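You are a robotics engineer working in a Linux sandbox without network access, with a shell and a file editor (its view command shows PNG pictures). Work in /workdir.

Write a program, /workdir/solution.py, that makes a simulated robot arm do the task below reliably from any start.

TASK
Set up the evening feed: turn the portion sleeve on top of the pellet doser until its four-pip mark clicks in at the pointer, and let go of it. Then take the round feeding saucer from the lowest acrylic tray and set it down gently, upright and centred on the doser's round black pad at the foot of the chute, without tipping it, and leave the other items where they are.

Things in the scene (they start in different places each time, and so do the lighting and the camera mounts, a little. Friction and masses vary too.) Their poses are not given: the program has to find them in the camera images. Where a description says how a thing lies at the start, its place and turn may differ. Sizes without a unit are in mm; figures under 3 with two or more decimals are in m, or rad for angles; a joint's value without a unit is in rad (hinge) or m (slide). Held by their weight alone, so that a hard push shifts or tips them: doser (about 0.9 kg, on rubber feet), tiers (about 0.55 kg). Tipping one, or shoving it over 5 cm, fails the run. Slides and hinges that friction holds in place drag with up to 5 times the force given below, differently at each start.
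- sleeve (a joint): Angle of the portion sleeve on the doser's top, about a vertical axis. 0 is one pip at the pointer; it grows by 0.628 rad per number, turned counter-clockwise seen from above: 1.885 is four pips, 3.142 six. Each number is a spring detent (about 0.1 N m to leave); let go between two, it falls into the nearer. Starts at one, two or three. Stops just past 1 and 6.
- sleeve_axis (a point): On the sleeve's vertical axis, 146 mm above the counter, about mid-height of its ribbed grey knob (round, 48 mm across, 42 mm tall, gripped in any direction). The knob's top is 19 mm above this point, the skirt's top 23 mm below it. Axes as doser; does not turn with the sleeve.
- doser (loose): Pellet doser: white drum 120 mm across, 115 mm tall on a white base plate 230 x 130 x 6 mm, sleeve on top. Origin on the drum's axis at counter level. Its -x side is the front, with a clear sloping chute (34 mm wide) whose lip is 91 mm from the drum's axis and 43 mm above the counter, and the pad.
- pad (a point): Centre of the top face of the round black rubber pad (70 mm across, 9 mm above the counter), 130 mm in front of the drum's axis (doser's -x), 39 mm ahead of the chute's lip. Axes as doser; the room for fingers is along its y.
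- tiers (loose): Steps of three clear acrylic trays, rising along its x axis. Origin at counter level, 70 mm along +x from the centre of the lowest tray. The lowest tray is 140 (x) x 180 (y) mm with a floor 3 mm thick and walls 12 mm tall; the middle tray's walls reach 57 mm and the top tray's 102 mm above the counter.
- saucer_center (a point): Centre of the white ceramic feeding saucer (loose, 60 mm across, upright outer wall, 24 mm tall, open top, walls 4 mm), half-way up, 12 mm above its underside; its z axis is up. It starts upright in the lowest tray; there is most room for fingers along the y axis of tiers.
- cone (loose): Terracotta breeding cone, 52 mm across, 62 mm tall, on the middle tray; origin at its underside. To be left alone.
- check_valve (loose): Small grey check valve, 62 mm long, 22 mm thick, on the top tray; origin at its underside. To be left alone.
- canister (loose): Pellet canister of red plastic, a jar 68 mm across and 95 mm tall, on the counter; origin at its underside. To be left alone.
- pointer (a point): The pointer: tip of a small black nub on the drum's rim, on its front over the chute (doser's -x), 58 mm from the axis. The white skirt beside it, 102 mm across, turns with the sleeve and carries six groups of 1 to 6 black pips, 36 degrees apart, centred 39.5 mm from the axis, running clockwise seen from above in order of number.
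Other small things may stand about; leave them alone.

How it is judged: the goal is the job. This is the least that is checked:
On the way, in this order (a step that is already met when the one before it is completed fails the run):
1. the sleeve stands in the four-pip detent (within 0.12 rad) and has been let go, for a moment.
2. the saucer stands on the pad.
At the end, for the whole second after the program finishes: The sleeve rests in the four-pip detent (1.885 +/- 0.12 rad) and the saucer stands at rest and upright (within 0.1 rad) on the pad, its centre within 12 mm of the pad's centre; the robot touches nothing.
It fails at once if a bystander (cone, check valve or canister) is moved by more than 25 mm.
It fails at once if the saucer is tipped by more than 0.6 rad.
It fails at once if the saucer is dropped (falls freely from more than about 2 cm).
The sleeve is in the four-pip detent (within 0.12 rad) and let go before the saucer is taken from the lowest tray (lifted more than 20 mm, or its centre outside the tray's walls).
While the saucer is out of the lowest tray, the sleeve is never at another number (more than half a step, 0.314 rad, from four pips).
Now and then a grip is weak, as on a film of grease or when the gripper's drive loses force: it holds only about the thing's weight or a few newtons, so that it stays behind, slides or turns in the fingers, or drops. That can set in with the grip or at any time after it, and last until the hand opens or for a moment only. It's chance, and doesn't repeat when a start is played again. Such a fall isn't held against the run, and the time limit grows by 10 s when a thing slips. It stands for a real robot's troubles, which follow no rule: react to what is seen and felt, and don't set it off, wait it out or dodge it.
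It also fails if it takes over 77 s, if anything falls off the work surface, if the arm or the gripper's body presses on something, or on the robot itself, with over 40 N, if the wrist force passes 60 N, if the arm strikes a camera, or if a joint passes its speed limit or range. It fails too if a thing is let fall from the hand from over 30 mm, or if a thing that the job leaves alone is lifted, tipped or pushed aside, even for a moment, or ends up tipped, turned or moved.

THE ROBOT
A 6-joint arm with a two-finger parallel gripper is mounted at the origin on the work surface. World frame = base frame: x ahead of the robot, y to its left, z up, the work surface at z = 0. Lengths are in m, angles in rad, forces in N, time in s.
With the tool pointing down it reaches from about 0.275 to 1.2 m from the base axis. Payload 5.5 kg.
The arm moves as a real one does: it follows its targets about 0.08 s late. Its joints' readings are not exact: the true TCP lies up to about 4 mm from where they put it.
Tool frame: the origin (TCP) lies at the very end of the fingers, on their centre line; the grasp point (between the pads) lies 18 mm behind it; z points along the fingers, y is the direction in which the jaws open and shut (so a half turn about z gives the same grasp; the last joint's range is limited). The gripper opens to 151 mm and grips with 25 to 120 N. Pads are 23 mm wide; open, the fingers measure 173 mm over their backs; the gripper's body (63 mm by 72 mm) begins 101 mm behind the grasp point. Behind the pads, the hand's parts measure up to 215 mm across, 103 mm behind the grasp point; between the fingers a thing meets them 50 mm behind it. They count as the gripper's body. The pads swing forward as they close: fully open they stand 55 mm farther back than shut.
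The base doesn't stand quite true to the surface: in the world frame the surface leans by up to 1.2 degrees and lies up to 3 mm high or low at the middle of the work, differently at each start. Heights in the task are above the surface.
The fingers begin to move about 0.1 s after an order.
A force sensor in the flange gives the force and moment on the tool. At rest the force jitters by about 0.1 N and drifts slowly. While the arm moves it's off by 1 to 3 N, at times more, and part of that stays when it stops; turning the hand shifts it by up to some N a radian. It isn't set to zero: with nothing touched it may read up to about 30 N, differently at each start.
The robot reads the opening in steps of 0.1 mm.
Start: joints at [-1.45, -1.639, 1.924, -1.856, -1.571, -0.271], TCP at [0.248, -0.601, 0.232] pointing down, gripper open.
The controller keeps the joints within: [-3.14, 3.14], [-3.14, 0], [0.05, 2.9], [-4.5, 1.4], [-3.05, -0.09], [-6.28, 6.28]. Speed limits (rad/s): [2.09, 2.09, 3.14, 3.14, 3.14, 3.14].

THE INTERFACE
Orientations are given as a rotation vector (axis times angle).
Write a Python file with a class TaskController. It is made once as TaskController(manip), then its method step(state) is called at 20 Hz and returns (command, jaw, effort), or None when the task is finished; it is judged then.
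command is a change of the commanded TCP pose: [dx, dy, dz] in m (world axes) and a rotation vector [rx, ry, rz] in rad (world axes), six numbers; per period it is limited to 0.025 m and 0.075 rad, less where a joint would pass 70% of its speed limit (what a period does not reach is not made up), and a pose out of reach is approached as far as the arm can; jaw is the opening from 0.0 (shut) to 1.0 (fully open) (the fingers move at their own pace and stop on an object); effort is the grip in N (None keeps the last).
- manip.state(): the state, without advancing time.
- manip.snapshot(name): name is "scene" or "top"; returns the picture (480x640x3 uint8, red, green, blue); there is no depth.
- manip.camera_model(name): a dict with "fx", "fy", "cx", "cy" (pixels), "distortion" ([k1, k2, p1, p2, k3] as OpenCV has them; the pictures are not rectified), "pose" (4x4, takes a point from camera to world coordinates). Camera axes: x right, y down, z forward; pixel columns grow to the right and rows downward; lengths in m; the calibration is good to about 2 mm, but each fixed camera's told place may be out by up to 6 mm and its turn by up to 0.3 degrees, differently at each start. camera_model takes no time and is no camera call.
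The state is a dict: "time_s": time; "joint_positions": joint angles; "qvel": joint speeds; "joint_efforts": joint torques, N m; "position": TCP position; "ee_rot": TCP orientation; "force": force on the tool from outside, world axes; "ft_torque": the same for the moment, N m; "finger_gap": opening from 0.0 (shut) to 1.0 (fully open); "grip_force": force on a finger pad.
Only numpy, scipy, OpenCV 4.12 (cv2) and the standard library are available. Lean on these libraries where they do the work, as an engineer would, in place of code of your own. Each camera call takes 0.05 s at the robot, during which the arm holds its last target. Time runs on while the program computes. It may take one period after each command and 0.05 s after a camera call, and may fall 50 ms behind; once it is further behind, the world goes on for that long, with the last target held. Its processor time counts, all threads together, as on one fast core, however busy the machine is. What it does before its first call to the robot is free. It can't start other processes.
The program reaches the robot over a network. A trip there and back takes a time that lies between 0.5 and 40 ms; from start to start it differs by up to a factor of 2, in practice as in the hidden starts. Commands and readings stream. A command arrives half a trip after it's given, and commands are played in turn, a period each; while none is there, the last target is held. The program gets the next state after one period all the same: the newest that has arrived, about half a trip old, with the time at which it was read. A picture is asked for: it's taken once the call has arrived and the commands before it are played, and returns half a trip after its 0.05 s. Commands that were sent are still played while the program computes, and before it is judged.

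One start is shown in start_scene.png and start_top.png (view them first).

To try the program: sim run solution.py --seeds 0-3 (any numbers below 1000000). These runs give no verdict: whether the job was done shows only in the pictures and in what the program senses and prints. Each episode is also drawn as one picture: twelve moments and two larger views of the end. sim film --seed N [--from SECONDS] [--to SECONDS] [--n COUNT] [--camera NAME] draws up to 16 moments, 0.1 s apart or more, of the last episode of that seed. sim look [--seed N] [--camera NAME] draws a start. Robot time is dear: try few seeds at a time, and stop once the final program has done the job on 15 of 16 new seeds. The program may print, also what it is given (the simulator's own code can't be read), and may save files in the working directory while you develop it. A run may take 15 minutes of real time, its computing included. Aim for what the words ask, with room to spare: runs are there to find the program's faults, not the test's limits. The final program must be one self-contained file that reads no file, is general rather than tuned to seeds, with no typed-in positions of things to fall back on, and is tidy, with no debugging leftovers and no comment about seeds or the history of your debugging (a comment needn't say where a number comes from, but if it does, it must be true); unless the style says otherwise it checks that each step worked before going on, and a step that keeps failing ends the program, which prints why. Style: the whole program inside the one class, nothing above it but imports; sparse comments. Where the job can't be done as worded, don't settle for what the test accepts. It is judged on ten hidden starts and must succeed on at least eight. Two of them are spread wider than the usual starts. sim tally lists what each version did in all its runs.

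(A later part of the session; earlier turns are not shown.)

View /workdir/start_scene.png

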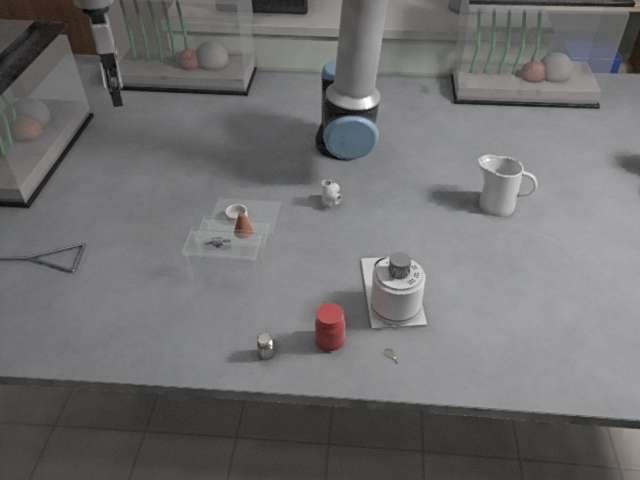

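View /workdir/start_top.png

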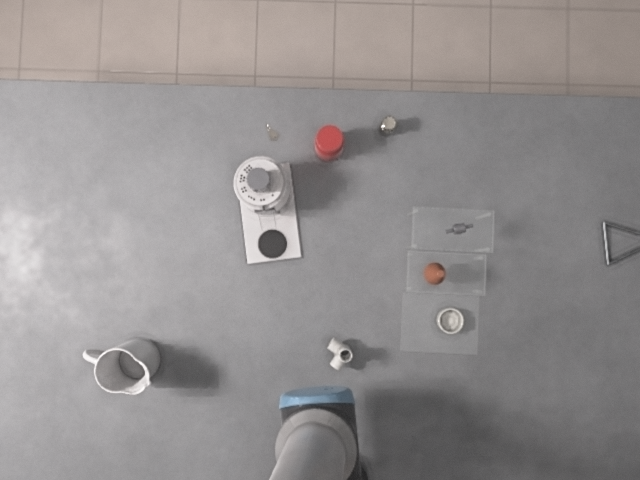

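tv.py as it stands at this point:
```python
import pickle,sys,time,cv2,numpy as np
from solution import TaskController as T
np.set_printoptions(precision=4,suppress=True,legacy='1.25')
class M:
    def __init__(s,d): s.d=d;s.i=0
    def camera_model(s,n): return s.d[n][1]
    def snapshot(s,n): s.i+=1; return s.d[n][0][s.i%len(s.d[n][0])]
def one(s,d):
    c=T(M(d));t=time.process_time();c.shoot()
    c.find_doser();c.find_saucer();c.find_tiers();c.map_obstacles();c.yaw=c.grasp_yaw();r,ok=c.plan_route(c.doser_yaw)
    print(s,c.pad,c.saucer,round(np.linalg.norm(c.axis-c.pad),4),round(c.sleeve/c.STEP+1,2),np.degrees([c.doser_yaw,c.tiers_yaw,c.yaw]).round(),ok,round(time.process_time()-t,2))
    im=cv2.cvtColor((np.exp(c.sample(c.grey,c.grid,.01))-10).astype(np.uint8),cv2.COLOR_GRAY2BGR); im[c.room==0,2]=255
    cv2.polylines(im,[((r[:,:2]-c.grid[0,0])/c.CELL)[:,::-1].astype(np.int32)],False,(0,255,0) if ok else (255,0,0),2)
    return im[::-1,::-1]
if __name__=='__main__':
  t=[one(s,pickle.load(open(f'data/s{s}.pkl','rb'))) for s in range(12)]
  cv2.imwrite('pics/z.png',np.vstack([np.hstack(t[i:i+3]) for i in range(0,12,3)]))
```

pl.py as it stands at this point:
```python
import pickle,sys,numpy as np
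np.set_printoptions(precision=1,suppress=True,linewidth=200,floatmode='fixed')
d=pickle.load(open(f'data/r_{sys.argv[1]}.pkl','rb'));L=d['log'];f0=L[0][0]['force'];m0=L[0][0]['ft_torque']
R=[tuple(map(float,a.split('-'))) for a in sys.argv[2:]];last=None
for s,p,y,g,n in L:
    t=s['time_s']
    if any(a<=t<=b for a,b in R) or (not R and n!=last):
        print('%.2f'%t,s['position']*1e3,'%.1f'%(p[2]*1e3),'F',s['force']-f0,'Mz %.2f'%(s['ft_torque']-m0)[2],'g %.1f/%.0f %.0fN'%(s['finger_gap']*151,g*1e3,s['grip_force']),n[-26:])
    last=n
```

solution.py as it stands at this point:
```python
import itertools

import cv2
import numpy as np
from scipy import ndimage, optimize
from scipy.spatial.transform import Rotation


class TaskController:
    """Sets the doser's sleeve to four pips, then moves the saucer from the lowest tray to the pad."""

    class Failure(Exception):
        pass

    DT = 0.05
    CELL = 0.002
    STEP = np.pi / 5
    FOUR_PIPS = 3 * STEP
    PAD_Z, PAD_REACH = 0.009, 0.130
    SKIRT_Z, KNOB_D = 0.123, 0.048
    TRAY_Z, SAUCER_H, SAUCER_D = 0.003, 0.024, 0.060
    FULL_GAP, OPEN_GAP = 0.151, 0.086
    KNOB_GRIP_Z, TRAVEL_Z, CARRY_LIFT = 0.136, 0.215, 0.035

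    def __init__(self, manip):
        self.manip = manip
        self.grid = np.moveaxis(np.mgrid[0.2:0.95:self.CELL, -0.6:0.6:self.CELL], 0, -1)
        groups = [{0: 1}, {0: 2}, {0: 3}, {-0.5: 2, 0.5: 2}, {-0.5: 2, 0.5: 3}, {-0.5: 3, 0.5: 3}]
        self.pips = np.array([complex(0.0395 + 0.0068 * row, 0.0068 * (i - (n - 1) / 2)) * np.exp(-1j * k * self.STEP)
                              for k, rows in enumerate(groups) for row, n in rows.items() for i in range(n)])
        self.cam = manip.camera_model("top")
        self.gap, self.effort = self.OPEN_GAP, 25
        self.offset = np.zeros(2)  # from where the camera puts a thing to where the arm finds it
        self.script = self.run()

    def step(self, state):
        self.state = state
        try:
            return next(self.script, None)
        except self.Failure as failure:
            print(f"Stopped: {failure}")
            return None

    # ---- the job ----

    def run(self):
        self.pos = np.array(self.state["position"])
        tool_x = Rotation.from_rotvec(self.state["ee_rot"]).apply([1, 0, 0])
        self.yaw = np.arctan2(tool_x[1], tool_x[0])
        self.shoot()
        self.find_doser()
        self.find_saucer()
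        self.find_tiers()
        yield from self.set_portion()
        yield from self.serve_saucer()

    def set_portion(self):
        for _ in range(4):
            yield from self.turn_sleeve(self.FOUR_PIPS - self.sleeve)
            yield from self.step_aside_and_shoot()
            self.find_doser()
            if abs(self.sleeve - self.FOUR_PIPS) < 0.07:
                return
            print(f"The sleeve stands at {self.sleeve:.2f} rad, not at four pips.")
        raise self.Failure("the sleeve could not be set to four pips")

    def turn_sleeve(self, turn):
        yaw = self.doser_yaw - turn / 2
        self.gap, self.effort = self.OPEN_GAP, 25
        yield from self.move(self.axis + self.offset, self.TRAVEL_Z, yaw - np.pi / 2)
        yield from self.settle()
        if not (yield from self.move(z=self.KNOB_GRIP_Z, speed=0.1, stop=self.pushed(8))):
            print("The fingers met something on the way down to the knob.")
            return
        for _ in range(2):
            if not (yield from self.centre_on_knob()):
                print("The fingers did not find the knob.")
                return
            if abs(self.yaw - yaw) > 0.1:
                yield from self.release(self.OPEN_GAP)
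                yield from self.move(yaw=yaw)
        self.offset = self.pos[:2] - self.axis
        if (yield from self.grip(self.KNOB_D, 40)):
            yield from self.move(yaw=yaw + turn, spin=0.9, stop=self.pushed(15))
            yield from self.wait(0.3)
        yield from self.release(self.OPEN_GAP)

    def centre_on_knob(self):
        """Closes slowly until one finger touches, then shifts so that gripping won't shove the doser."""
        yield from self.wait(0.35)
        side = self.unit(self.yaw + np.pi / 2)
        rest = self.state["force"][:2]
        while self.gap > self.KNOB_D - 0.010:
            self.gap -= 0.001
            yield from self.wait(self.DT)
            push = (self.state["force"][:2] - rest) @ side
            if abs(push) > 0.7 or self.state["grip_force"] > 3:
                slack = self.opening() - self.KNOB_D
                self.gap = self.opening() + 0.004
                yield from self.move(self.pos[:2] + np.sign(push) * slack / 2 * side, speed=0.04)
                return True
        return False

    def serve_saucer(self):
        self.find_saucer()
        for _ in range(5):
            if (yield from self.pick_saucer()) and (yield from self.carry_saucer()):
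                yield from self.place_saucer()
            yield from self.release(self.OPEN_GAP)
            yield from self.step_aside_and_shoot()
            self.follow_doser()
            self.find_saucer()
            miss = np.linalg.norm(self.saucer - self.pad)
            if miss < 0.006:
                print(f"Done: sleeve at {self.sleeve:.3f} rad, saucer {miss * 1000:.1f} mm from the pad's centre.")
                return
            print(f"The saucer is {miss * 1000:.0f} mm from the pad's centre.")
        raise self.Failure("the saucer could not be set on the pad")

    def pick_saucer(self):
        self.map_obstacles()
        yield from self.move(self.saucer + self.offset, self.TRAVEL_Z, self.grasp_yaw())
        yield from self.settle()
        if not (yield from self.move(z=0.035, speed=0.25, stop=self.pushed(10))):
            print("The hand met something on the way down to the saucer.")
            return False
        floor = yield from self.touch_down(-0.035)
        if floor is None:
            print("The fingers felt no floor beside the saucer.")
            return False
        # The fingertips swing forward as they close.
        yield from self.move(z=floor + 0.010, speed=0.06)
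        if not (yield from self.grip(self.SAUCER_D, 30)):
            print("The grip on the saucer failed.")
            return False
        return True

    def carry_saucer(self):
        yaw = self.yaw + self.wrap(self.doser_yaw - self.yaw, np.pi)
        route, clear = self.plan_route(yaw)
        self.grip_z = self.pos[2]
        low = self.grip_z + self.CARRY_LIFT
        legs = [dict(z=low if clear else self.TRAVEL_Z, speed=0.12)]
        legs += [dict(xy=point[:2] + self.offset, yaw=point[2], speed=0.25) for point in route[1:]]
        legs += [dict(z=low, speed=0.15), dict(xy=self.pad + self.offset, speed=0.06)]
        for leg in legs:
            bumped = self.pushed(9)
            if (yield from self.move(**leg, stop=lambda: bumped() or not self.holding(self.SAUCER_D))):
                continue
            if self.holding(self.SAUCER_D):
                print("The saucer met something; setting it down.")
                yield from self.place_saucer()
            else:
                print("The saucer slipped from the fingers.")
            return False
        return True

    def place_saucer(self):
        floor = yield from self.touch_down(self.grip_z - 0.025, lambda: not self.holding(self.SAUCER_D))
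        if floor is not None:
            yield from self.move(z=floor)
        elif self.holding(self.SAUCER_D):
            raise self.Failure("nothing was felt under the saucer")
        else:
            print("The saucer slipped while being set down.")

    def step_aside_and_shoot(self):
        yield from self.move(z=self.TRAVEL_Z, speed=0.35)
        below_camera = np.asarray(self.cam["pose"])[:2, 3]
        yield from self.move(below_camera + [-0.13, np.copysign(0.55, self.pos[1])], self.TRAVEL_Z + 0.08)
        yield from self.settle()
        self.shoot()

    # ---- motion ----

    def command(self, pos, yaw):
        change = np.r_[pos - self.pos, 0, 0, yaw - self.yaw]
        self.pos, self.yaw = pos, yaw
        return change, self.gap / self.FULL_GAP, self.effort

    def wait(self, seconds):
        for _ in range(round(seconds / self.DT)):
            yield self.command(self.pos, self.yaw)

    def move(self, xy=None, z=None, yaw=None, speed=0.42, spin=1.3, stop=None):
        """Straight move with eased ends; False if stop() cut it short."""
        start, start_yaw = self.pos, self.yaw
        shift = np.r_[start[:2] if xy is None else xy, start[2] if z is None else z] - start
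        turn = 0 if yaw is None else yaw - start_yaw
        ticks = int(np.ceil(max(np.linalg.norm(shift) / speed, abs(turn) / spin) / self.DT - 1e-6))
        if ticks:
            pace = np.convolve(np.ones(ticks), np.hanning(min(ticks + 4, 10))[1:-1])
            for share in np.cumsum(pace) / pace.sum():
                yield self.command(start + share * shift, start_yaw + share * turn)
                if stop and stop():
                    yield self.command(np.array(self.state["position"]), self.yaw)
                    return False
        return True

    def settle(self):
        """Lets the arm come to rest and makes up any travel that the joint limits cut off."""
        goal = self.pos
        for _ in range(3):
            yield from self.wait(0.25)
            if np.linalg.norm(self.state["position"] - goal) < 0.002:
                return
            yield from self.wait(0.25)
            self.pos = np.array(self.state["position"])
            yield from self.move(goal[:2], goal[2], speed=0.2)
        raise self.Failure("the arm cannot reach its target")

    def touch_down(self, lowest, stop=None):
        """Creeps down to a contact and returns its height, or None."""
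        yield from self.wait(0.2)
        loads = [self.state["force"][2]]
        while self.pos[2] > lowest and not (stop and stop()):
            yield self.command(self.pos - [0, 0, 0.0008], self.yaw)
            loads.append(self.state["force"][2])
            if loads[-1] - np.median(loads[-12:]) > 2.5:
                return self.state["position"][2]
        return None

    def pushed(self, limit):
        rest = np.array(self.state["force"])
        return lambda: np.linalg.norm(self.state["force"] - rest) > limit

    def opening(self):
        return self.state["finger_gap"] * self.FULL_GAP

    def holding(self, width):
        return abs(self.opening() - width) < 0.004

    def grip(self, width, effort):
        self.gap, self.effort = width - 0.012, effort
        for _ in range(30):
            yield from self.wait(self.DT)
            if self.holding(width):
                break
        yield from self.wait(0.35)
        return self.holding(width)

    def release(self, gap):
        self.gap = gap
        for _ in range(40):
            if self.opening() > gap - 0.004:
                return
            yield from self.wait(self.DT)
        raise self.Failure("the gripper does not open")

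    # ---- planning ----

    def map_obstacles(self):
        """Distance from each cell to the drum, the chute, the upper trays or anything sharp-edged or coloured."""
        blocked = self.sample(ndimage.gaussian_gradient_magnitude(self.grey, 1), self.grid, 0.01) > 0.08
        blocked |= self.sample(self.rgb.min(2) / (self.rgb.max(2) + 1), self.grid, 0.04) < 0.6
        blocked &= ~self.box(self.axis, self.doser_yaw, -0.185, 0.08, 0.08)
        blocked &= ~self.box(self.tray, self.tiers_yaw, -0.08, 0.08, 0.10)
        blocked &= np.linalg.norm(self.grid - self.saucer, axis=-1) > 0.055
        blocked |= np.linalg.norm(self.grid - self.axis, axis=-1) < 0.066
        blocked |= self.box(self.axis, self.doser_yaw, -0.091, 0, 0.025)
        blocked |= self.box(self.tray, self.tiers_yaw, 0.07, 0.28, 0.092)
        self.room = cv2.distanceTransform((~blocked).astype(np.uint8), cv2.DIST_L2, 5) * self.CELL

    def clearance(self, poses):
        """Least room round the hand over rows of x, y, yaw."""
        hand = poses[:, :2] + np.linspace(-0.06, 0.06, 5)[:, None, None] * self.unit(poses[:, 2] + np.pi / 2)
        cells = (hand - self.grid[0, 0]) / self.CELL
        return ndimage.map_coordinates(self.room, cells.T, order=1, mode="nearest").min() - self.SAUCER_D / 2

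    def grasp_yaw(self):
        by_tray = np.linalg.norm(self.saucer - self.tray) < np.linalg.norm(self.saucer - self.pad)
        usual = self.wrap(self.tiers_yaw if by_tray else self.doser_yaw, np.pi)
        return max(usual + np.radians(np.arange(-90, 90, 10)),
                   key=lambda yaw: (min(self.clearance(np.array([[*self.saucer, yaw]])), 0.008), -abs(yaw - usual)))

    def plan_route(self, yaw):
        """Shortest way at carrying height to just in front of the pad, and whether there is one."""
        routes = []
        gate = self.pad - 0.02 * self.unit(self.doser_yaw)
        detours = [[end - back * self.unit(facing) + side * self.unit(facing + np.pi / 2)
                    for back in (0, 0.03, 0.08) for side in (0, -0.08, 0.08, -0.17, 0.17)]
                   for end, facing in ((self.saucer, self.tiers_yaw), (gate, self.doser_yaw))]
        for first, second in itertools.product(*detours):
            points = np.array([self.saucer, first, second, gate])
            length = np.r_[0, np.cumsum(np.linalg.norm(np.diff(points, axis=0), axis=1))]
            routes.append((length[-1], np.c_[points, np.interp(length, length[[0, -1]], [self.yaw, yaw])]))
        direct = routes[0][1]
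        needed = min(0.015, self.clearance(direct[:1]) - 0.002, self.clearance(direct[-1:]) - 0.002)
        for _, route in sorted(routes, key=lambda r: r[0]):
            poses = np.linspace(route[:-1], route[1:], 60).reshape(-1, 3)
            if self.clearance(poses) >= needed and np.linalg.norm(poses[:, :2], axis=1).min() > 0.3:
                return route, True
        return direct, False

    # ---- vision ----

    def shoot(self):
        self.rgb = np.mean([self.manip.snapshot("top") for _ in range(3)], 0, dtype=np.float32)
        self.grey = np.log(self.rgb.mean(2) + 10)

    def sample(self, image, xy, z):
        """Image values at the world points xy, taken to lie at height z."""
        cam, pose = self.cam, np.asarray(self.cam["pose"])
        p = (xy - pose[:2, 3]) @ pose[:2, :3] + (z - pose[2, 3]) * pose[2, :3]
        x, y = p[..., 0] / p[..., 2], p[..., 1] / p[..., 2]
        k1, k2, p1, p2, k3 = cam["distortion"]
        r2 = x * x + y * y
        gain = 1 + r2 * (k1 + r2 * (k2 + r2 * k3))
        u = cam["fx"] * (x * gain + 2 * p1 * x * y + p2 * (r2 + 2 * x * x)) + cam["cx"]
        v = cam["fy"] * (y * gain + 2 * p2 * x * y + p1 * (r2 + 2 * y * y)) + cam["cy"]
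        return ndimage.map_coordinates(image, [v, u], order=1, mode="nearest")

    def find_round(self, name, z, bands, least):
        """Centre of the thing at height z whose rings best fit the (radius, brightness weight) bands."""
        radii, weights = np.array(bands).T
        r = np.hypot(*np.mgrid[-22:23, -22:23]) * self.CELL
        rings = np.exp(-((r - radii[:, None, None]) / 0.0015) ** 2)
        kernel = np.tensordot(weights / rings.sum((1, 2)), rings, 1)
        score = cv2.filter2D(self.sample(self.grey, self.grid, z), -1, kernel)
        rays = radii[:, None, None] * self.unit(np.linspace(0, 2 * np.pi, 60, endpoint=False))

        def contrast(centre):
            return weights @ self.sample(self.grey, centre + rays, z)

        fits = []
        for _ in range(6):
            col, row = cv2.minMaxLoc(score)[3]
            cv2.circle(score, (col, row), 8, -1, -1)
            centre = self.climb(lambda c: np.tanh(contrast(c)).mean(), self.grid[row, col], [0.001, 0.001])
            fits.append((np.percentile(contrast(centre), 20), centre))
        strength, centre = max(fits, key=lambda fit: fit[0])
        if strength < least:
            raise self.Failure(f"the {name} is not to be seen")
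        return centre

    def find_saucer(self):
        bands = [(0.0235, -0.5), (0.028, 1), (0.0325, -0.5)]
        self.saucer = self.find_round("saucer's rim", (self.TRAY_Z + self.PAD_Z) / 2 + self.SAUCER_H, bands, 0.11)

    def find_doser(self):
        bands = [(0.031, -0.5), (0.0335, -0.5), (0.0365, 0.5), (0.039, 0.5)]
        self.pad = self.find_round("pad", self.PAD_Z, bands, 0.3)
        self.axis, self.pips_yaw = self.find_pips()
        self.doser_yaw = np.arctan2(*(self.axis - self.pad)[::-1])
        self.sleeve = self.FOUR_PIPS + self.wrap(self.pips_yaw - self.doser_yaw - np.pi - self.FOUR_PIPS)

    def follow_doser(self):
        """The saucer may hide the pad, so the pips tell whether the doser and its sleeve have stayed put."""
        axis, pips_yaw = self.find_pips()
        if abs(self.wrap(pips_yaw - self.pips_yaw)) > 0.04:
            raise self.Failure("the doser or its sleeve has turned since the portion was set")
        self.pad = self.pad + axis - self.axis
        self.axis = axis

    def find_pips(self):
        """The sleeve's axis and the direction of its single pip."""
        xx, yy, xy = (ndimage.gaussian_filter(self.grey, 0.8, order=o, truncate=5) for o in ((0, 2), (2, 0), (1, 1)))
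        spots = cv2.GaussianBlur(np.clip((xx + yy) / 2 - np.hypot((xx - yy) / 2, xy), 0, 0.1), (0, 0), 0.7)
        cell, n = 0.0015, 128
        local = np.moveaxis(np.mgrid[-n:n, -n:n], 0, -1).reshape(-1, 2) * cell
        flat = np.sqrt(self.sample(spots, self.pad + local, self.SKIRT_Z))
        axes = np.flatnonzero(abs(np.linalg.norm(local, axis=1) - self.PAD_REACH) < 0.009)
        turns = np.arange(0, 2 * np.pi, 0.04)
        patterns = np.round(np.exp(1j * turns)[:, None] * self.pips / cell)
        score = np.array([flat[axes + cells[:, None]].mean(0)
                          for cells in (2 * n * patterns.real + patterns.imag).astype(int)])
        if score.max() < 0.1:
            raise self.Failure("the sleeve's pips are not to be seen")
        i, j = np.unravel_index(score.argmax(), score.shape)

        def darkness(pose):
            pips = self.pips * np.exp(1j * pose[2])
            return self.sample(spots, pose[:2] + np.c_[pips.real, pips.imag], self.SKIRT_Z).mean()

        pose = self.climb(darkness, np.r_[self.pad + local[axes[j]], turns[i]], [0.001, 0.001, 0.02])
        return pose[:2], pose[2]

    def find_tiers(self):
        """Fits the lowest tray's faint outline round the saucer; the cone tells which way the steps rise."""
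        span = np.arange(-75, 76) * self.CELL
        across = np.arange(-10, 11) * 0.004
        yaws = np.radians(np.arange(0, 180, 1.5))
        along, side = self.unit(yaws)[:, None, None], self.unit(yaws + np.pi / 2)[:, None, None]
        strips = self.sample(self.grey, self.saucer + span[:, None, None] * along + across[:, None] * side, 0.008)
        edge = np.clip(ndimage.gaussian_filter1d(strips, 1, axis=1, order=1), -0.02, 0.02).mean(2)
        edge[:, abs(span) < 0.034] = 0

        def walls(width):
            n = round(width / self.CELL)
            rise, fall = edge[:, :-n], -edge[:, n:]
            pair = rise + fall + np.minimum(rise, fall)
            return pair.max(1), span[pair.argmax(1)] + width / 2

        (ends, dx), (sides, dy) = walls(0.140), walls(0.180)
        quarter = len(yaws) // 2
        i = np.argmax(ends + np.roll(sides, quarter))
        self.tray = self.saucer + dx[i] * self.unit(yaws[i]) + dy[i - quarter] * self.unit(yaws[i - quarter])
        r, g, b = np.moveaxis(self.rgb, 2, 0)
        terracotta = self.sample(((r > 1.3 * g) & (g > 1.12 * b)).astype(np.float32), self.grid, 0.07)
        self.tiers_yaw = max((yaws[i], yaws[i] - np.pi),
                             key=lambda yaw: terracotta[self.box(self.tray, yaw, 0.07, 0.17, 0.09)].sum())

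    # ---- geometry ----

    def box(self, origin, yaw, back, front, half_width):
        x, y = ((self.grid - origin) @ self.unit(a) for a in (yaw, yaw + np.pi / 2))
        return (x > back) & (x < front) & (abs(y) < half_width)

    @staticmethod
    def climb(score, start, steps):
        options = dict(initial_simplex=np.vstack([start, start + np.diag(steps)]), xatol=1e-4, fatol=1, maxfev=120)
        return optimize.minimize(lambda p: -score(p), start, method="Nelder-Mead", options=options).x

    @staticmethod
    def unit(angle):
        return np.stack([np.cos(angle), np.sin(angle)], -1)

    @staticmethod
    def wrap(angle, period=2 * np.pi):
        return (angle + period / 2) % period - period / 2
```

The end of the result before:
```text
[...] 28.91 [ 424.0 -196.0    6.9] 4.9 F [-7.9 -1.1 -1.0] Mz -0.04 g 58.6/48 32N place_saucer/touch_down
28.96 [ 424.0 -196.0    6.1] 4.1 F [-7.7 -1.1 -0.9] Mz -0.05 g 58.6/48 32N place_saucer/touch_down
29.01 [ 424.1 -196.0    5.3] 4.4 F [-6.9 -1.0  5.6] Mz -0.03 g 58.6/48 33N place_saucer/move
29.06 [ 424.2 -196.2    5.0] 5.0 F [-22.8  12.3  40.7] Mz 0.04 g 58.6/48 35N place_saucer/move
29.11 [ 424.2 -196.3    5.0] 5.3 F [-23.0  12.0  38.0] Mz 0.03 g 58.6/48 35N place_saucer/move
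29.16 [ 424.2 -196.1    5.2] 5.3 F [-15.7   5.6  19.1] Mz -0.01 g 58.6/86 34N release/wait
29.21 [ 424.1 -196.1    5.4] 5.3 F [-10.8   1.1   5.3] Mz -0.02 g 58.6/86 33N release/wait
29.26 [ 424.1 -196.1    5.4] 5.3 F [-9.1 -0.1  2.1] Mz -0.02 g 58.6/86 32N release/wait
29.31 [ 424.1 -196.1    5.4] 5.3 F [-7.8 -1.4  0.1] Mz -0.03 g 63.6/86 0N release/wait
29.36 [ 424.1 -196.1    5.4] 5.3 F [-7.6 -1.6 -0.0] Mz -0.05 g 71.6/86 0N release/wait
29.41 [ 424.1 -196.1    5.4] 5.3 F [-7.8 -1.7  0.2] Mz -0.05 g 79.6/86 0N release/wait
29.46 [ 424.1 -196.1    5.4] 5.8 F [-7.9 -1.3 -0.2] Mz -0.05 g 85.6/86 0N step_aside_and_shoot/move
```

```bash
cd /workdir; python3 - <<'E'
s=open('solution.py').read()
def rep(a,b):
    global s
    assert s.count(a)==1,a
    s=s.replace(a,b)
def between(a,b,new):
    global s
    i=s.index(a);j=s.index(b,i); s=s[:i]+new+s[j:]
rep('''        self.script = self.run()''','''        self.bias = 0j  # the part of the force reading that turns with the hand
        self.script = self.run()''')
between('''        for _ in range(2):
            if not (yield from self.centre''','''        self.offset = self.pos''','''        at_rest = []
        for probe_yaw in (yaw - np.pi / 2, yaw):
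            yield from self.release(self.OPEN_GAP)
            yield from self.move(yaw=probe_yaw)
            yield from self.wait(0.35)
            at_rest.append(complex(*self.state["force"][:2]))
            if not (yield from self.centre_on_knob()):
                print("The fingers did not find the knob.")
                return
        self.bias = (at_rest[1] - at_rest[0]) / (np.exp(1j * yaw) * (1 + 1j))
''')
rep('''            yield from self.wait(0.3)
        yield from self.release(self.OPEN_GAP)
''','''            yield from self.wait(0.3)
''')
rep('''        yield from self.wait(0.35)
        side =''','''        side =''')
rep('''            self.gap -= 0.001
''','''            self.gap -= 0.0008
''')
rep("slack = self.opening() - self.KNOB_D","slack = self.opening() + 0.001 - self.KNOB_D")
rep('''            yield from self.release(self.OPEN_GAP)
            yield from self.step_aside''','''            yield from self.step_aside''')
rep('''    def step_aside_and_shoot(self):
''','''    def step_aside_and_shoot(self):
        yield from self.release(self.OPEN_GAP)
''')
rep("self.move(z=0.035, speed=0.25","self.move(z=0.028, speed=0.25")
rep("self.touch_down(-0.035)","self.touch_down(self.TRAY_Z - self.SET_BACK)")
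rep("floor + 0.010, speed","floor + self.SET_BACK, speed")
rep('''        # The fingertips swing forward as they close.
''','')
rep('''    KNOB_GRIP_Z,''','''    SET_BACK = 0.011  # of the fingertips behind the TCP at OPEN_GAP
    KNOB_GRIP_Z,''')
between("    def place_saucer","    def step_aside",'''    def place_saucer(self):
        floor = yield from self.touch_down(self.grip_z + self.PAD_Z - self.TRAY_Z, self.lost_saucer)
        if self.lost_saucer():
            print("The saucer slipped while being set down.")
        elif floor is None:
            raise self.Failure("nothing was felt under the saucer")

    def lost_saucer(self):
        return not self.holding(self.SAUCER_D)

''')
rep("bumped() or not self.holding(self.SAUCER_D)","bumped() or self.lost_saucer()")
between("    def touch_down","    def opening",'''    def touch_down(self, expected, stop=None):
        """Creeps down to a contact, slowest near the expected height, and returns its height or None."""
        yield from self.wait(0.2)
        loads = [self.state["force"][2]]
        while self.pos[2] > expected - 0.028 and not (stop and stop()):
            speed = 0.011 if self.pos[2] > expected + 0.010 else 0.0045
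            yield self.command(self.pos - [0, 0, speed * self.DT], self.yaw)
            loads.append(self.state["force"][2])
            if loads[-1] - np.median(loads[-20:]) > 2.2:
                height = self.state["position"][2]
                yield self.command(np.r_[self.pos[:2], height + 0.0002], self.yaw)
                return height
        return None

    def force(self):
        bias = self.bias * np.exp(1j * self.hand_yaw())
        return self.state["force"] - np.array([bias.real, bias.imag, 0])

    def pushed(self, limit):
        rest = self.force()
        return lambda: np.linalg.norm(self.force() - rest) > limit

    def hand_yaw(self):
        x, y, _ = Rotation.from_rotvec(self.state["ee_rot"]).apply([1, 0, 0])
        return np.arctan2(y, x)

''')
between('''        self.pos = np.array(self.state["position"])
        tool_x''','        self.shoot()','''        self.pos, self.yaw = np.array(self.state["position"]), self.hand_yaw()
''')
between('        hand = poses','    def grasp_yaw','''        along, radii = np.array([(-0.06, 0.018), (-0.035, 0.018), (0, 0.03), (0.035, 0.018), (0.06, 0.018)]).T
        hand = poses[:, :2] + along[:, None, None] * self.unit(poses[:, 2] + np.pi / 2)
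        cells = (hand - self.grid[0, 0]) / self.CELL
        return (ndimage.map_coordinates(self.room, cells.T, order=1, mode="nearest") - radii).min()

''')
rep("(0, -0.08, 0.08, -0.17, 0.17)","(0, -0.06, 0.06, -0.12, 0.12, -0.18, 0.18)")
open('solution.py','w').write(s)
E
python3 tv.py; cat solution.py wrap.txt > dev.py; sim run dev.py --seeds 1,3,7,8
```

```text
0 [ 0.4289 -0.1936] [0.5797 0.2918] 0.1309 2.01 [-23.   4.   4.] True 0.37
1 [0.4689 0.2496] [ 0.6055 -0.1756] 0.1317 2.69 [ 20. -18. -18.] True 0.41
2 [ 0.4876 -0.1127] [0.4368 0.1586] 0.1298 3.03 [-19.   0.   0.] True 0.32
3 [0.4572 0.3108] [ 0.5415 -0.2518] 0.1276 2.34 [  4. -32. -32.] True 0.43
4 [ 0.4818 -0.2489] [0.4458 0.1974] 0.1311 2.0 [-19.  -3.  -3.] True 0.39
5 [0.4173 0.2248] [ 0.4492 -0.0995] 0.1305 3.03 [-11. -38. -38.] True 0.29
6 [ 0.4326 -0.1335] [0.5336 0.2524] 0.1323 2.01 [ -5. -12. -12.] True 0.31
7 [0.3637 0.2455] [ 0.5259 -0.1983] 0.1292 2.03 [-13.   0.   0.] False 0.35
8 [ 0.3427 -0.2553] [0.4829 0.1377] 0.1308 1.41 [ 13. -18. -18.] False 0.37
9 [0.4731 0.298 ] [ 0.4453 -0.297 ] 0.1313 2.99 [13. 14. 14.] True 0.33
10 [ 0.4068 -0.2955] [0.5518 0.1098] 0.1323 2.02 [-17.  -7.  -7.] True 0.35
11 [ 0.5196 -0.2455] [0.3797 0.2478] 0.1294 2.36 [-21. -20. -20.] False 0.35
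seed 1: ran (37.91 s, 0.35 s of it while the program computed)
  peaks (forces smoothed over 0.04 s; joint_speed as a share of its limit): {'wrist_N': 9.65, 'joint_speed': 0.46}
  printed:
    key 7578
    t 0.0 pad [0.4689 0.2496] axis [0.5925 0.295 ] yaw 0.352 sleeve 1.060 off [0. 0.]
    t 15.6 pad [0.4689 0.2495] axis [0.5925 0.2949] yaw 0.352 sleeve 1.891 off [  4.9 -10.6]
    Done: sleeve at 1.891 rad, saucer 1.1 mm from the pad's centre.
    miss [-0.3 -1.1] axis [0.5927 0.2949]
seed 3: ran (40.3 s, 0.29 s of it while the program computed)
  peaks (forces smoothed over 0.04 s; joint_speed as a share of its limit): {'wrist_N': 12.47, 'joint_speed': 0.47}
  printed:
    key 89781
    t 0.0 pad [0.4572 0.3108] axis [0.5844 0.3201] yaw 0.073 sleeve 0.841 off [0. 0.]
    t 16.8 pad [0.4576 0.3119] axis [0.5852 0.3206] yaw 0.068 sleeve 1.874 off [-1.6  2. ]
    Done: sleeve at 1.874 rad, saucer 0.5 mm from the pad's centre.
    miss [-0.5  0.1] axis [0.5852 0.3206]
seed 7: ran (41.42 s, 0.35 s of it while the program computed)
  peaks (forces smoothed over 0.04 s; joint_speed as a share of its limit): {'wrist_N': 16.24, 'joint_speed': 0.53}
  printed:
    key 48271
    t 0.0 pad [0.3637 0.2455] axis [0.4896 0.2164] yaw -0.227 sleeve 0.647 off [0. 0.]
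    t 16.5 pad [0.3612 0.2434] axis [0.4866 0.2135] yaw -0.234 sleeve 1.901 off [-3.1 -4.3]
    HIGH route
    Done: sleeve at 1.901 rad, saucer 4.9 mm from the pad's centre.
    miss [-1.1 -4.8] axis [0.4866 0.2136]
seed 8: ran (54.18 s, 0.54 s of it while the program computed)
  peaks (forces smoothed over 0.04 s; joint_speed as a share of its limit): {'wrist_N': 11.83, 'joint_speed': 0.55}
  printed:
    key 4985
    t 0.0 pad [ 0.3427 -0.2553] axis [ 0.47   -0.2257] yaw 0.228 sleeve 0.258 off [0. 0.]
    t 16.0 pad [ 0.3432 -0.2553] axis [ 0.4707 -0.2257] yaw 0.228 sleeve 1.893 off [-1.1  2.5]
    HIGH route
    The saucer met something; setting it down.
    The saucer is 420 mm from the pad's centre.
    HIGH route
    Done: sleeve at 1.893 rad, saucer 0.5 mm from the pad's centre.
    miss [0.1 0.5] axis [ 0.4706 -0.2259]
seed 1 drawn, picture: /workdir/pics/film_17_1.png
seed 3 drawn, picture: /workdir/pics/film_17_3.png
seed 7 drawn, picture: /workdir/pics/film_17_7.png
seed 8 drawn, picture: /workdir/pics/film_17_8.png
4 run
```

```bash
cd /workdir; python3 pl.py 48271 | head -18; python3 pl.py 4985 | sed -n 17,32p; python3 pl.py 89781 | sed -n 4,16p; sim tally
```

View /workdir/pics/z.png

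```text
0.00 [ 248.2 -600.8  232.0] 232.0 F [0.0 0.0 0.0] Mz 0.00 g 151.0/86 0N turn_sleeve/move
2.73 [488.7 213.6 215.0] 215.0 F [ 1.9 -2.0 -0.3] Mz 0.21 g 86.0/86 0N turn_sleeve/settle/wait
2.98 [489.6 216.5 215.0] 214.9 F [-0.6 -3.8  0.5] Mz 0.21 g 86.0/86 0N turn_sleeve/move
4.13 [489.4 216.4 136.5] 136.0 F [-1.1 -4.4 -0.2] Mz 0.21 g 86.0/86 0N turn_sleeve/wait
4.48 [489.7 216.4 136.0] 136.0 F [-0.7 -4.4  0.2] Mz 0.20 g 86.0/85 0N sleeve/centre_on_knob/wait
6.88 [489.8 216.3 136.1] 136.0 F [ 0.2 -6.5  1.2] Mz 0.20 g 49.3/53 1N sleeve/centre_on_knob/move
7.03 [490.2 215.9 136.2] 136.0 F [-1.5 -4.0  0.5] Mz 0.20 g 52.4/86 0N turn_sleeve/release/wait
7.33 [490.4 215.6 136.0] 136.0 F [-0.6 -4.5  0.7] Mz 0.21 g 82.3/86 0N turn_sleeve/move
8.93 [490.4 215.6 136.0] 136.0 F [-0.6  1.0  0.1] Mz -0.01 g 86.0/86 0N turn_sleeve/wait
9.28 [490.4 215.6 136.0] 136.0 F [-0.5  1.7  0.1] Mz -0.01 g 86.0/85 0N sleeve/centre_on_knob/wait
11.18 [490.4 215.6 136.0] 136.0 F [-1.1  1.2  0.3] Mz -0.01 g 57.2/61 0N sleeve/centre_on_knob/move
11.53 [487.0 212.6 136.0] 136.0 F [-0.4  0.3 -0.1] Mz -0.02 g 61.3/36 0N turn_sleeve/grip/wait
12.08 [488.0 212.6 137.4] 136.0 F [ 0.4  3.8 14.6] Mz -0.03 g 46.5/36 39N turn_sleeve/move
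13.83 [488.1 212.9 137.5] 136.0 F [-2.9  7.4 13.6] Mz 0.15 g 46.4/36 40N turn_sleeve/wait
14.13 [488.1 212.8 137.5] 136.0 F [-2.7  7.6 12.1] Mz 0.15 g 46.4/86 39N ide_and_shoot/release/wait
14.48 [486.6 212.2 136.0] 136.6 F [-4.7  1.0  0.1] Mz 0.08 g 83.4/86 0N step_aside_and_shoot/move
16.28 [326.1 534.5 294.5] 295.0 F [-5.5  3.6 -0.1] Mz 0.08 g 86.0/86 0N side_and_shoot/settle/wait
16.53 [324.8 537.0 295.0] 294.9 F [-4.3  0.8  0.1] Mz 0.07 g 86.0/86 0N pick_saucer/move
15.77 [ 381.2 -520.4  294.3] 295.0 F [12.5  4.2 -0.4] Mz -0.05 g 86.0/86 0N side_and_shoot/settle/wait
16.02 [ 380.5 -522.8  295.0] 294.9 F [12.8  7.6  0.1] Mz -0.05 g 86.0/86 0N pick_saucer/move
18.36 [481.1 137.5 215.2] 215.0 F [ 6.4  2.0 -0.2] Mz -0.09 g 86.0/86 0N pick_saucer/settle/wait
18.61 [481.7 140.4 215.0] 214.7 F [ 6.6 -0.9  0.2] Mz -0.10 g 86.0/86 0N pick_saucer/move
19.71 [481.2 140.3  29.4] 28.0 F [ 5.8  0.4 -0.6] Mz -0.10 g 86.0/86 0N ick_saucer/touch_down/wait
19.91 [481.7 140.3  27.9] 27.4 F [ 5.8 -0.7 -0.0] Mz -0.09 g 86.0/86 0N pick_saucer/touch_down
25.36 [482.0 140.2 -11.5] -11.1 F [ 2.7 -0.2 12.8] Mz -0.29 g 86.0/86 6N pick_saucer/move
25.81 [481.9 140.3  -1.1] -0.5 F [ 6.0 -0.2  0.5] Mz -0.09 g 86.0/48 0N pick_saucer/grip/wait
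26.46 [482.2 140.3  -0.1] -0.3 F [ 5.8 -0.3  6.4] Mz -0.09 g 59.6/48 31N carry_saucer/move
26.66 [481.6 140.3   0.9] 0.1 F [ 5.9 -0.3 -0.3] Mz -0.08 g 59.6/48 32N ace_saucer/touch_down/wait
26.86 [481.7 140.3   0.1] -0.1 F [ 6.2  0.2 -1.5] Mz -0.09 g 59.6/48 32N er/place_saucer/touch_down
27.01 [481.9 140.3  -0.1] 0.2 F [ 4.5 -0.2  5.0] Mz -0.09 g 59.6/86 32N ide_and_shoot/release/wait
27.31 [481.8 140.3   0.2] 0.6 F [ 5.7 -0.1 -0.4] Mz -0.08 g 85.7/86 0N step_aside_and_shoot/move
29.76 [381.1 574.5 294.5] 295.0 F [6.0 1.8 0.1] Mz -0.09 g 86.0/86 0N side_and_shoot/settle/wait
30.01 [380.5 577.3 295.0] 294.9 F [ 6.0 -1.3 -0.2] Mz -0.08 g 86.0/86 0N pick_saucer/move
31.81 [481.8 145.2 215.4] 215.0 F [ 7.2 -2.6 -1.0] Mz -0.09 g 86.0/86 0N pick_saucer/settle/wait
4.43 [584.2 320.1 136.5] 136.0 F [-0.2 -2.2 -0.6] Mz -0.01 g 86.0/86 0N turn_sleeve/wait
4.78 [584.4 320.1 136.0] 136.0 F [ 0.0 -2.1  0.0] Mz -0.02 g 86.0/85 0N sleeve/centre_on_knob/wait
7.03 [584.4 320.2 136.0] 136.0 F [-2.1 -1.3  1.9] Mz -0.01 g 51.7/56 1N sleeve/centre_on_knob/move
7.28 [582.9 320.9 136.0] 136.0 F [ 0.5 -2.4 -0.4] Mz -0.01 g 55.7/86 0N turn_sleeve/release/wait
7.58 [582.3 321.1 136.0] 136.0 F [ 0.2 -2.3 -0.6] Mz -0.01 g 84.6/86 0N turn_sleeve/move
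9.18 [582.3 321.1 136.0] 136.0 F [-1.4 -0.1 -0.9] Mz -0.03 g 86.0/86 0N turn_sleeve/wait
9.53 [582.3 321.1 136.0] 136.0 F [-2.0  0.1 -0.4] Mz -0.04 g 86.0/85 0N sleeve/centre_on_knob/wait
11.93 [582.3 321.2 136.0] 136.0 F [-1.3  0.6 -0.4] Mz -0.03 g 49.3/53 0N sleeve/centre_on_knob/move
12.08 [582.6 321.7 136.1] 136.0 F [-2.0 -0.1 -0.7] Mz -0.04 g 52.3/36 0N turn_sleeve/grip/wait
12.58 [582.9 322.0 136.4] 136.0 F [-6.0 -4.7  7.6] Mz -0.06 g 46.3/36 40N turn_sleeve/move
14.13 [583.3 321.8 136.4] 136.0 F [-4.3 -4.3  4.1] Mz -0.09 g 46.2/36 41N turn_sleeve/wait
14.43 [583.3 321.8 136.4] 136.0 F [-3.3 -3.8  4.2] Mz -0.12 g 46.2/86 41N ide_and_shoot/release/wait
14.78 [582.8 322.2 136.0] 136.6 F [-3.9 -0.8 -0.9] Mz -0.06 g 83.2/86 0N step_aside_and_shoot/move
version 1, grab.py: 2 runs, on seeds 0-1; peak wrist force 0 N, highest fall 0 mm, largest shift of a thing to be left alone 0 mm
version 2, grab.py: 10 runs, on seeds 2-11; peak wrist force 0 N, highest fall 0 mm, largest shift of a thing to be left alone 0 mm
version 3, dev.py: 1 runs, on seeds 0; peak wrist force 41 N, highest fall 0 mm, largest shift of a thing to be left alone 1 mm
version 4, dev.py: 4 runs, on seeds 1,3,7-8; peak wrist force 16 N, highest fall 0 mm, largest shift of a thing to be left alone 1 mm
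The program as it stands hasn't run.
```

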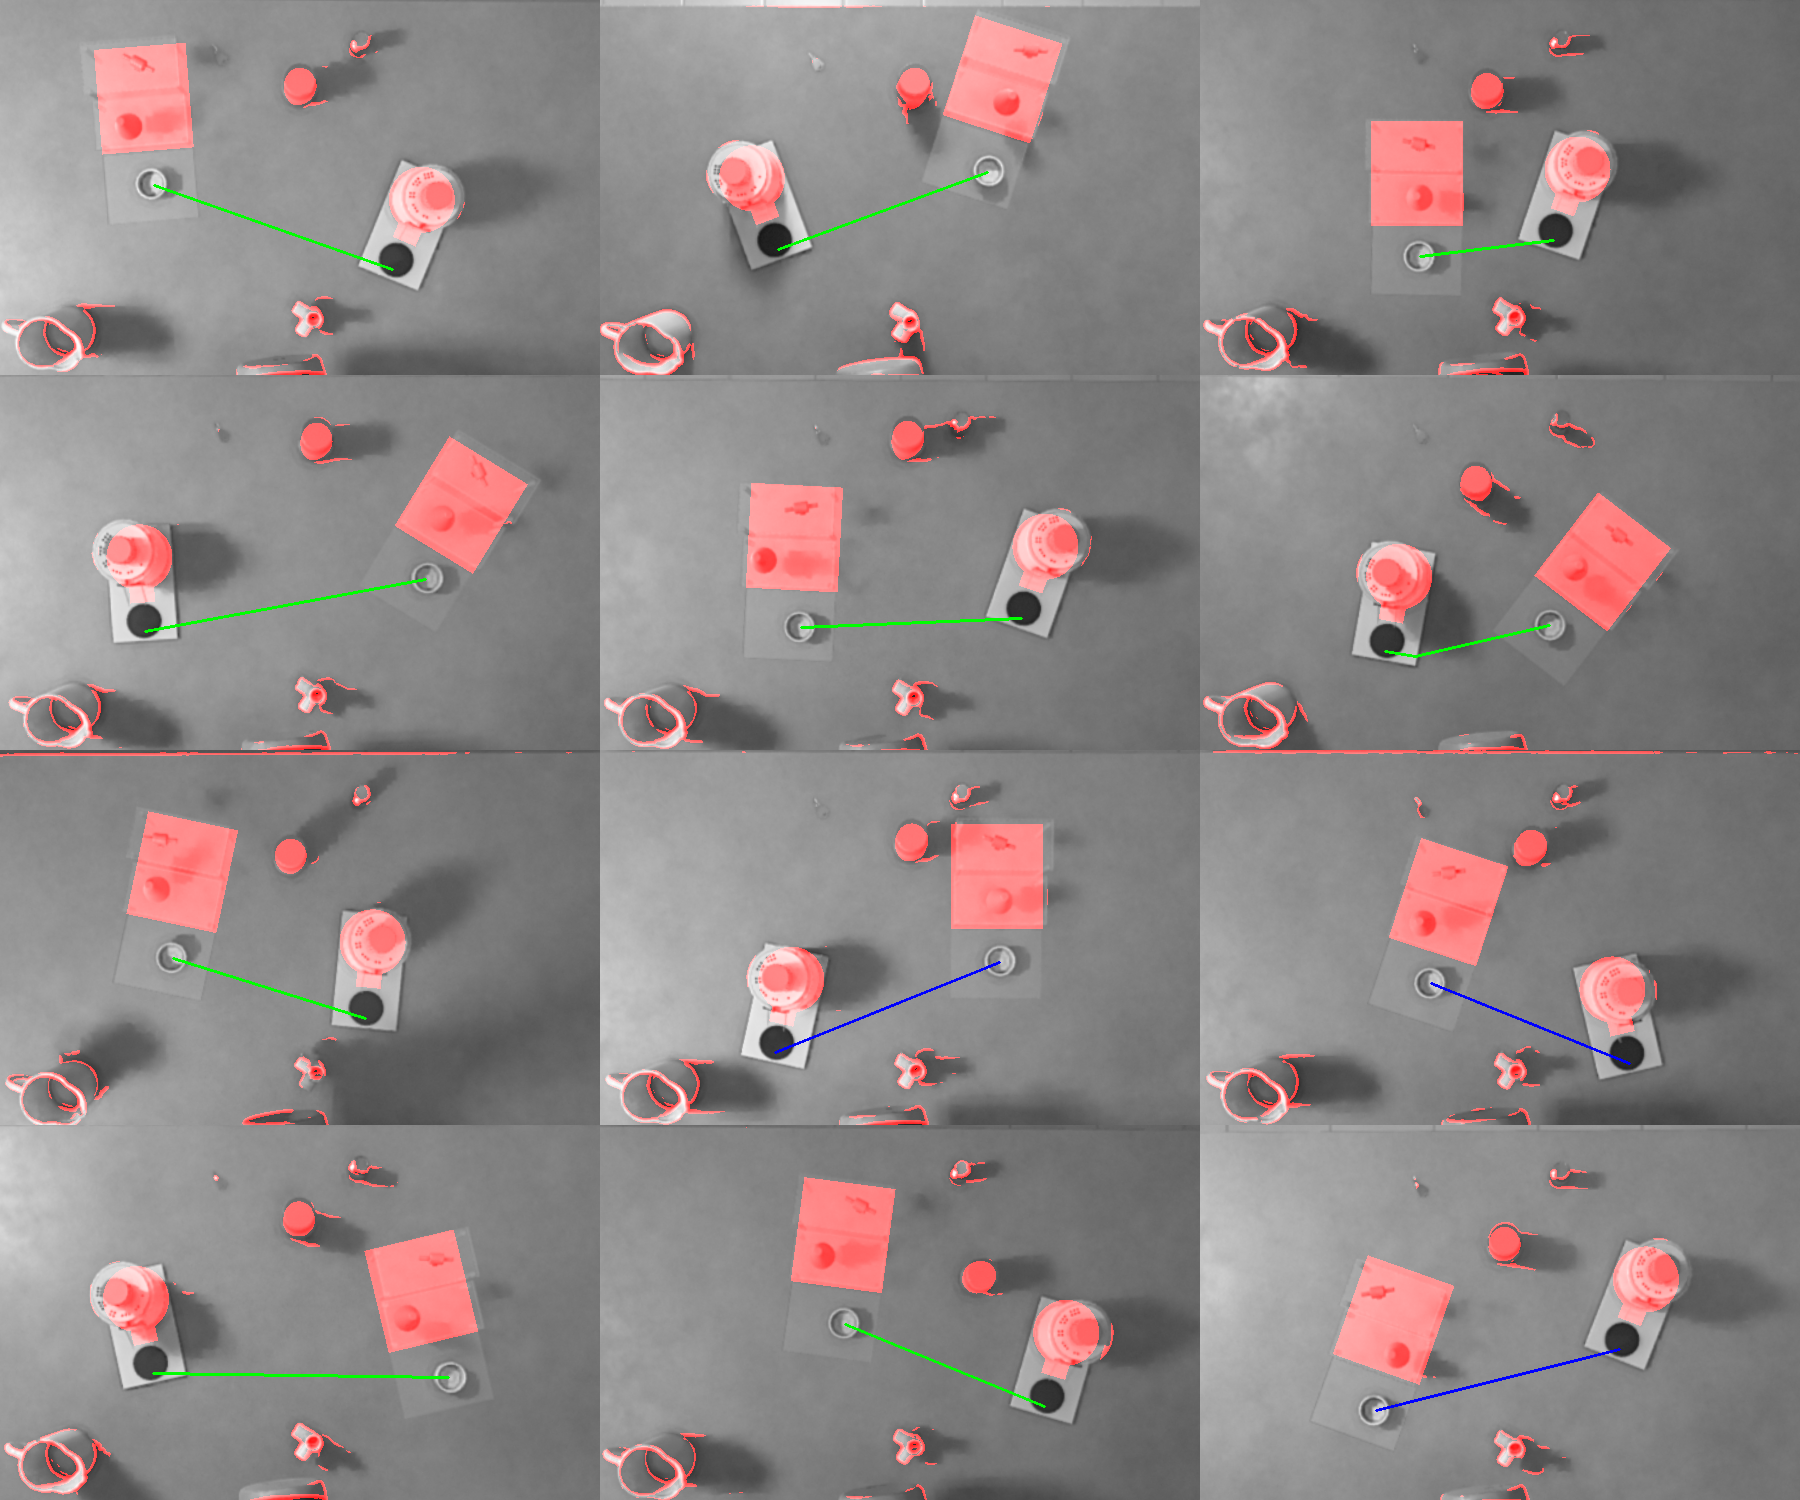

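```bash
cd /workdir; sed -i 's/%.0fN/%.1fN/' pl.py; python3 pl.py 48271 6.7-7.05 10.9-11.4; python3 pl.py 89781 11.8-12.1; python3 - <<'E'
import pickle,glob,numpy as np
for f in glob.glob('data/r_*'):
    L=pickle.load(open(f,'rb'))['log']
    a=[l[0] for l in L if l[4].endswith('centre_on_knob/wait')][8:30]
    print(f,np.std([s['force'] for s in a],0),np.max([s['grip_force'] for s in a]))
E
```

```text
6.73 [489.6 216.4 136.0] 136.0 F [-0.7 -4.3  0.6] Mz 0.22 g 51.7/49 0.0N sleeve/centre_on_knob/wait
6.78 [489.6 216.4 136.0] 136.0 F [-0.7 -4.3  0.6] Mz 0.22 g 50.8/48 0.0N sleeve/centre_on_knob/wait
6.83 [489.6 216.4 136.0] 136.0 F [-0.7 -4.1  0.2] Mz 0.20 g 50.0/48 0.0N sleeve/centre_on_knob/wait
6.88 [489.8 216.3 136.1] 136.0 F [ 0.2 -6.5  1.2] Mz 0.20 g 49.3/53 1.0N sleeve/centre_on_knob/move
6.93 [490.0 216.2 136.3] 136.0 F [ 0.8 -8.4  1.5] Mz 0.17 g 48.5/53 2.0N sleeve/centre_on_knob/move
6.98 [490.2 216.0 136.3] 136.0 F [-0.4 -7.7  3.7] Mz 0.19 g 47.8/53 5.7N sleeve/centre_on_knob/move
7.03 [490.2 215.9 136.2] 136.0 F [-1.5 -4.0  0.5] Mz 0.20 g 52.4/86 0.0N turn_sleeve/release/wait
10.93 [490.4 215.6 136.0] 136.0 F [-0.8  1.5  0.4] Mz -0.01 g 61.3/59 0.0N sleeve/centre_on_knob/wait
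10.98 [490.4 215.6 136.0] 136.0 F [-0.9  1.7  0.4] Mz -0.00 g 60.4/58 0.0N sleeve/centre_on_knob/wait
11.03 [490.4 215.6 136.0] 136.0 F [-0.7  1.3  0.2] Mz -0.00 g 59.6/57 0.0N sleeve/centre_on_knob/wait
11.08 [490.4 215.6 136.0] 136.0 F [-0.8  1.7  0.1] Mz -0.00 g 58.9/56 0.0N sleeve/centre_on_knob/wait
11.13 [490.4 215.6 136.0] 136.0 F [-0.8  1.6  0.2] Mz -0.02 g 58.1/56 0.0N sleeve/centre_on_knob/wait
11.18 [490.4 215.6 136.0] 136.0 F [-1.1  1.2  0.3] Mz -0.01 g 57.2/61 0.0N sleeve/centre_on_knob/move
11.23 [490.4 215.6 136.0] 136.0 F [-0.7  1.7  0.1] Mz -0.01 g 56.4/61 0.0N sleeve/centre_on_knob/move
11.28 [490.4 215.5 136.0] 136.0 F [-0.4  1.5  0.0] Mz -0.01 g 55.7/61 0.0N sleeve/centre_on_knob/move
11.33 [490.1 215.3 136.0] 136.0 F [-0.1  1.1  0.5] Mz -0.01 g 60.2/61 0.0N sleeve/centre_on_knob/move
11.38 [489.5 214.8 136.0] 136.0 F [ 0.2  0.8 -0.3] Mz -0.02 g 61.2/61 0.0N sleeve/centre_on_knob/move
11.83 [582.3 321.2 136.0] 136.0 F [-2.1 -0.2 -0.8] Mz -0.04 g 50.8/48 0.0N sleeve/centre_on_knob/wait
11.88 [582.3 321.1 136.0] 136.0 F [-2.0  0.2 -0.6] Mz -0.03 g 50.0/48 0.0N sleeve/centre_on_knob/wait
11.93 [582.3 321.2 136.0] 136.0 F [-1.3  0.6 -0.4] Mz -0.03 g 49.3/53 0.3N sleeve/centre_on_knob/move
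11.98 [582.5 321.3 136.1] 136.0 F [-1.1  2.5 -0.3] Mz -0.02 g 48.5/53 1.1N sleeve/centre_on_knob/move
12.03 [582.6 321.6 136.2] 136.0 F [-2.4  1.8  0.8] Mz -0.01 g 47.8/53 5.3N sleeve/centre_on_knob/move
12.08 [582.6 321.7 136.1] 136.0 F [-2.0 -0.1 -0.7] Mz -0.04 g 52.3/36 0.0N turn_sleeve/grip/wait
data/r_76913.pkl [0.11379461 0.13539864 0.13170049] 0.0
data/r_89781.pkl [0.13019108 0.14615037 0.13819761] 0.0
data/r_48271.pkl [0.10274445 0.13439455 0.14749424] 0.0
data/r_7578.pkl [0.12682306 0.1027484  0.11325666] 0.0
data/r_4985.pkl [0.14202153 0.16991491 0.12723331] 0.0
```

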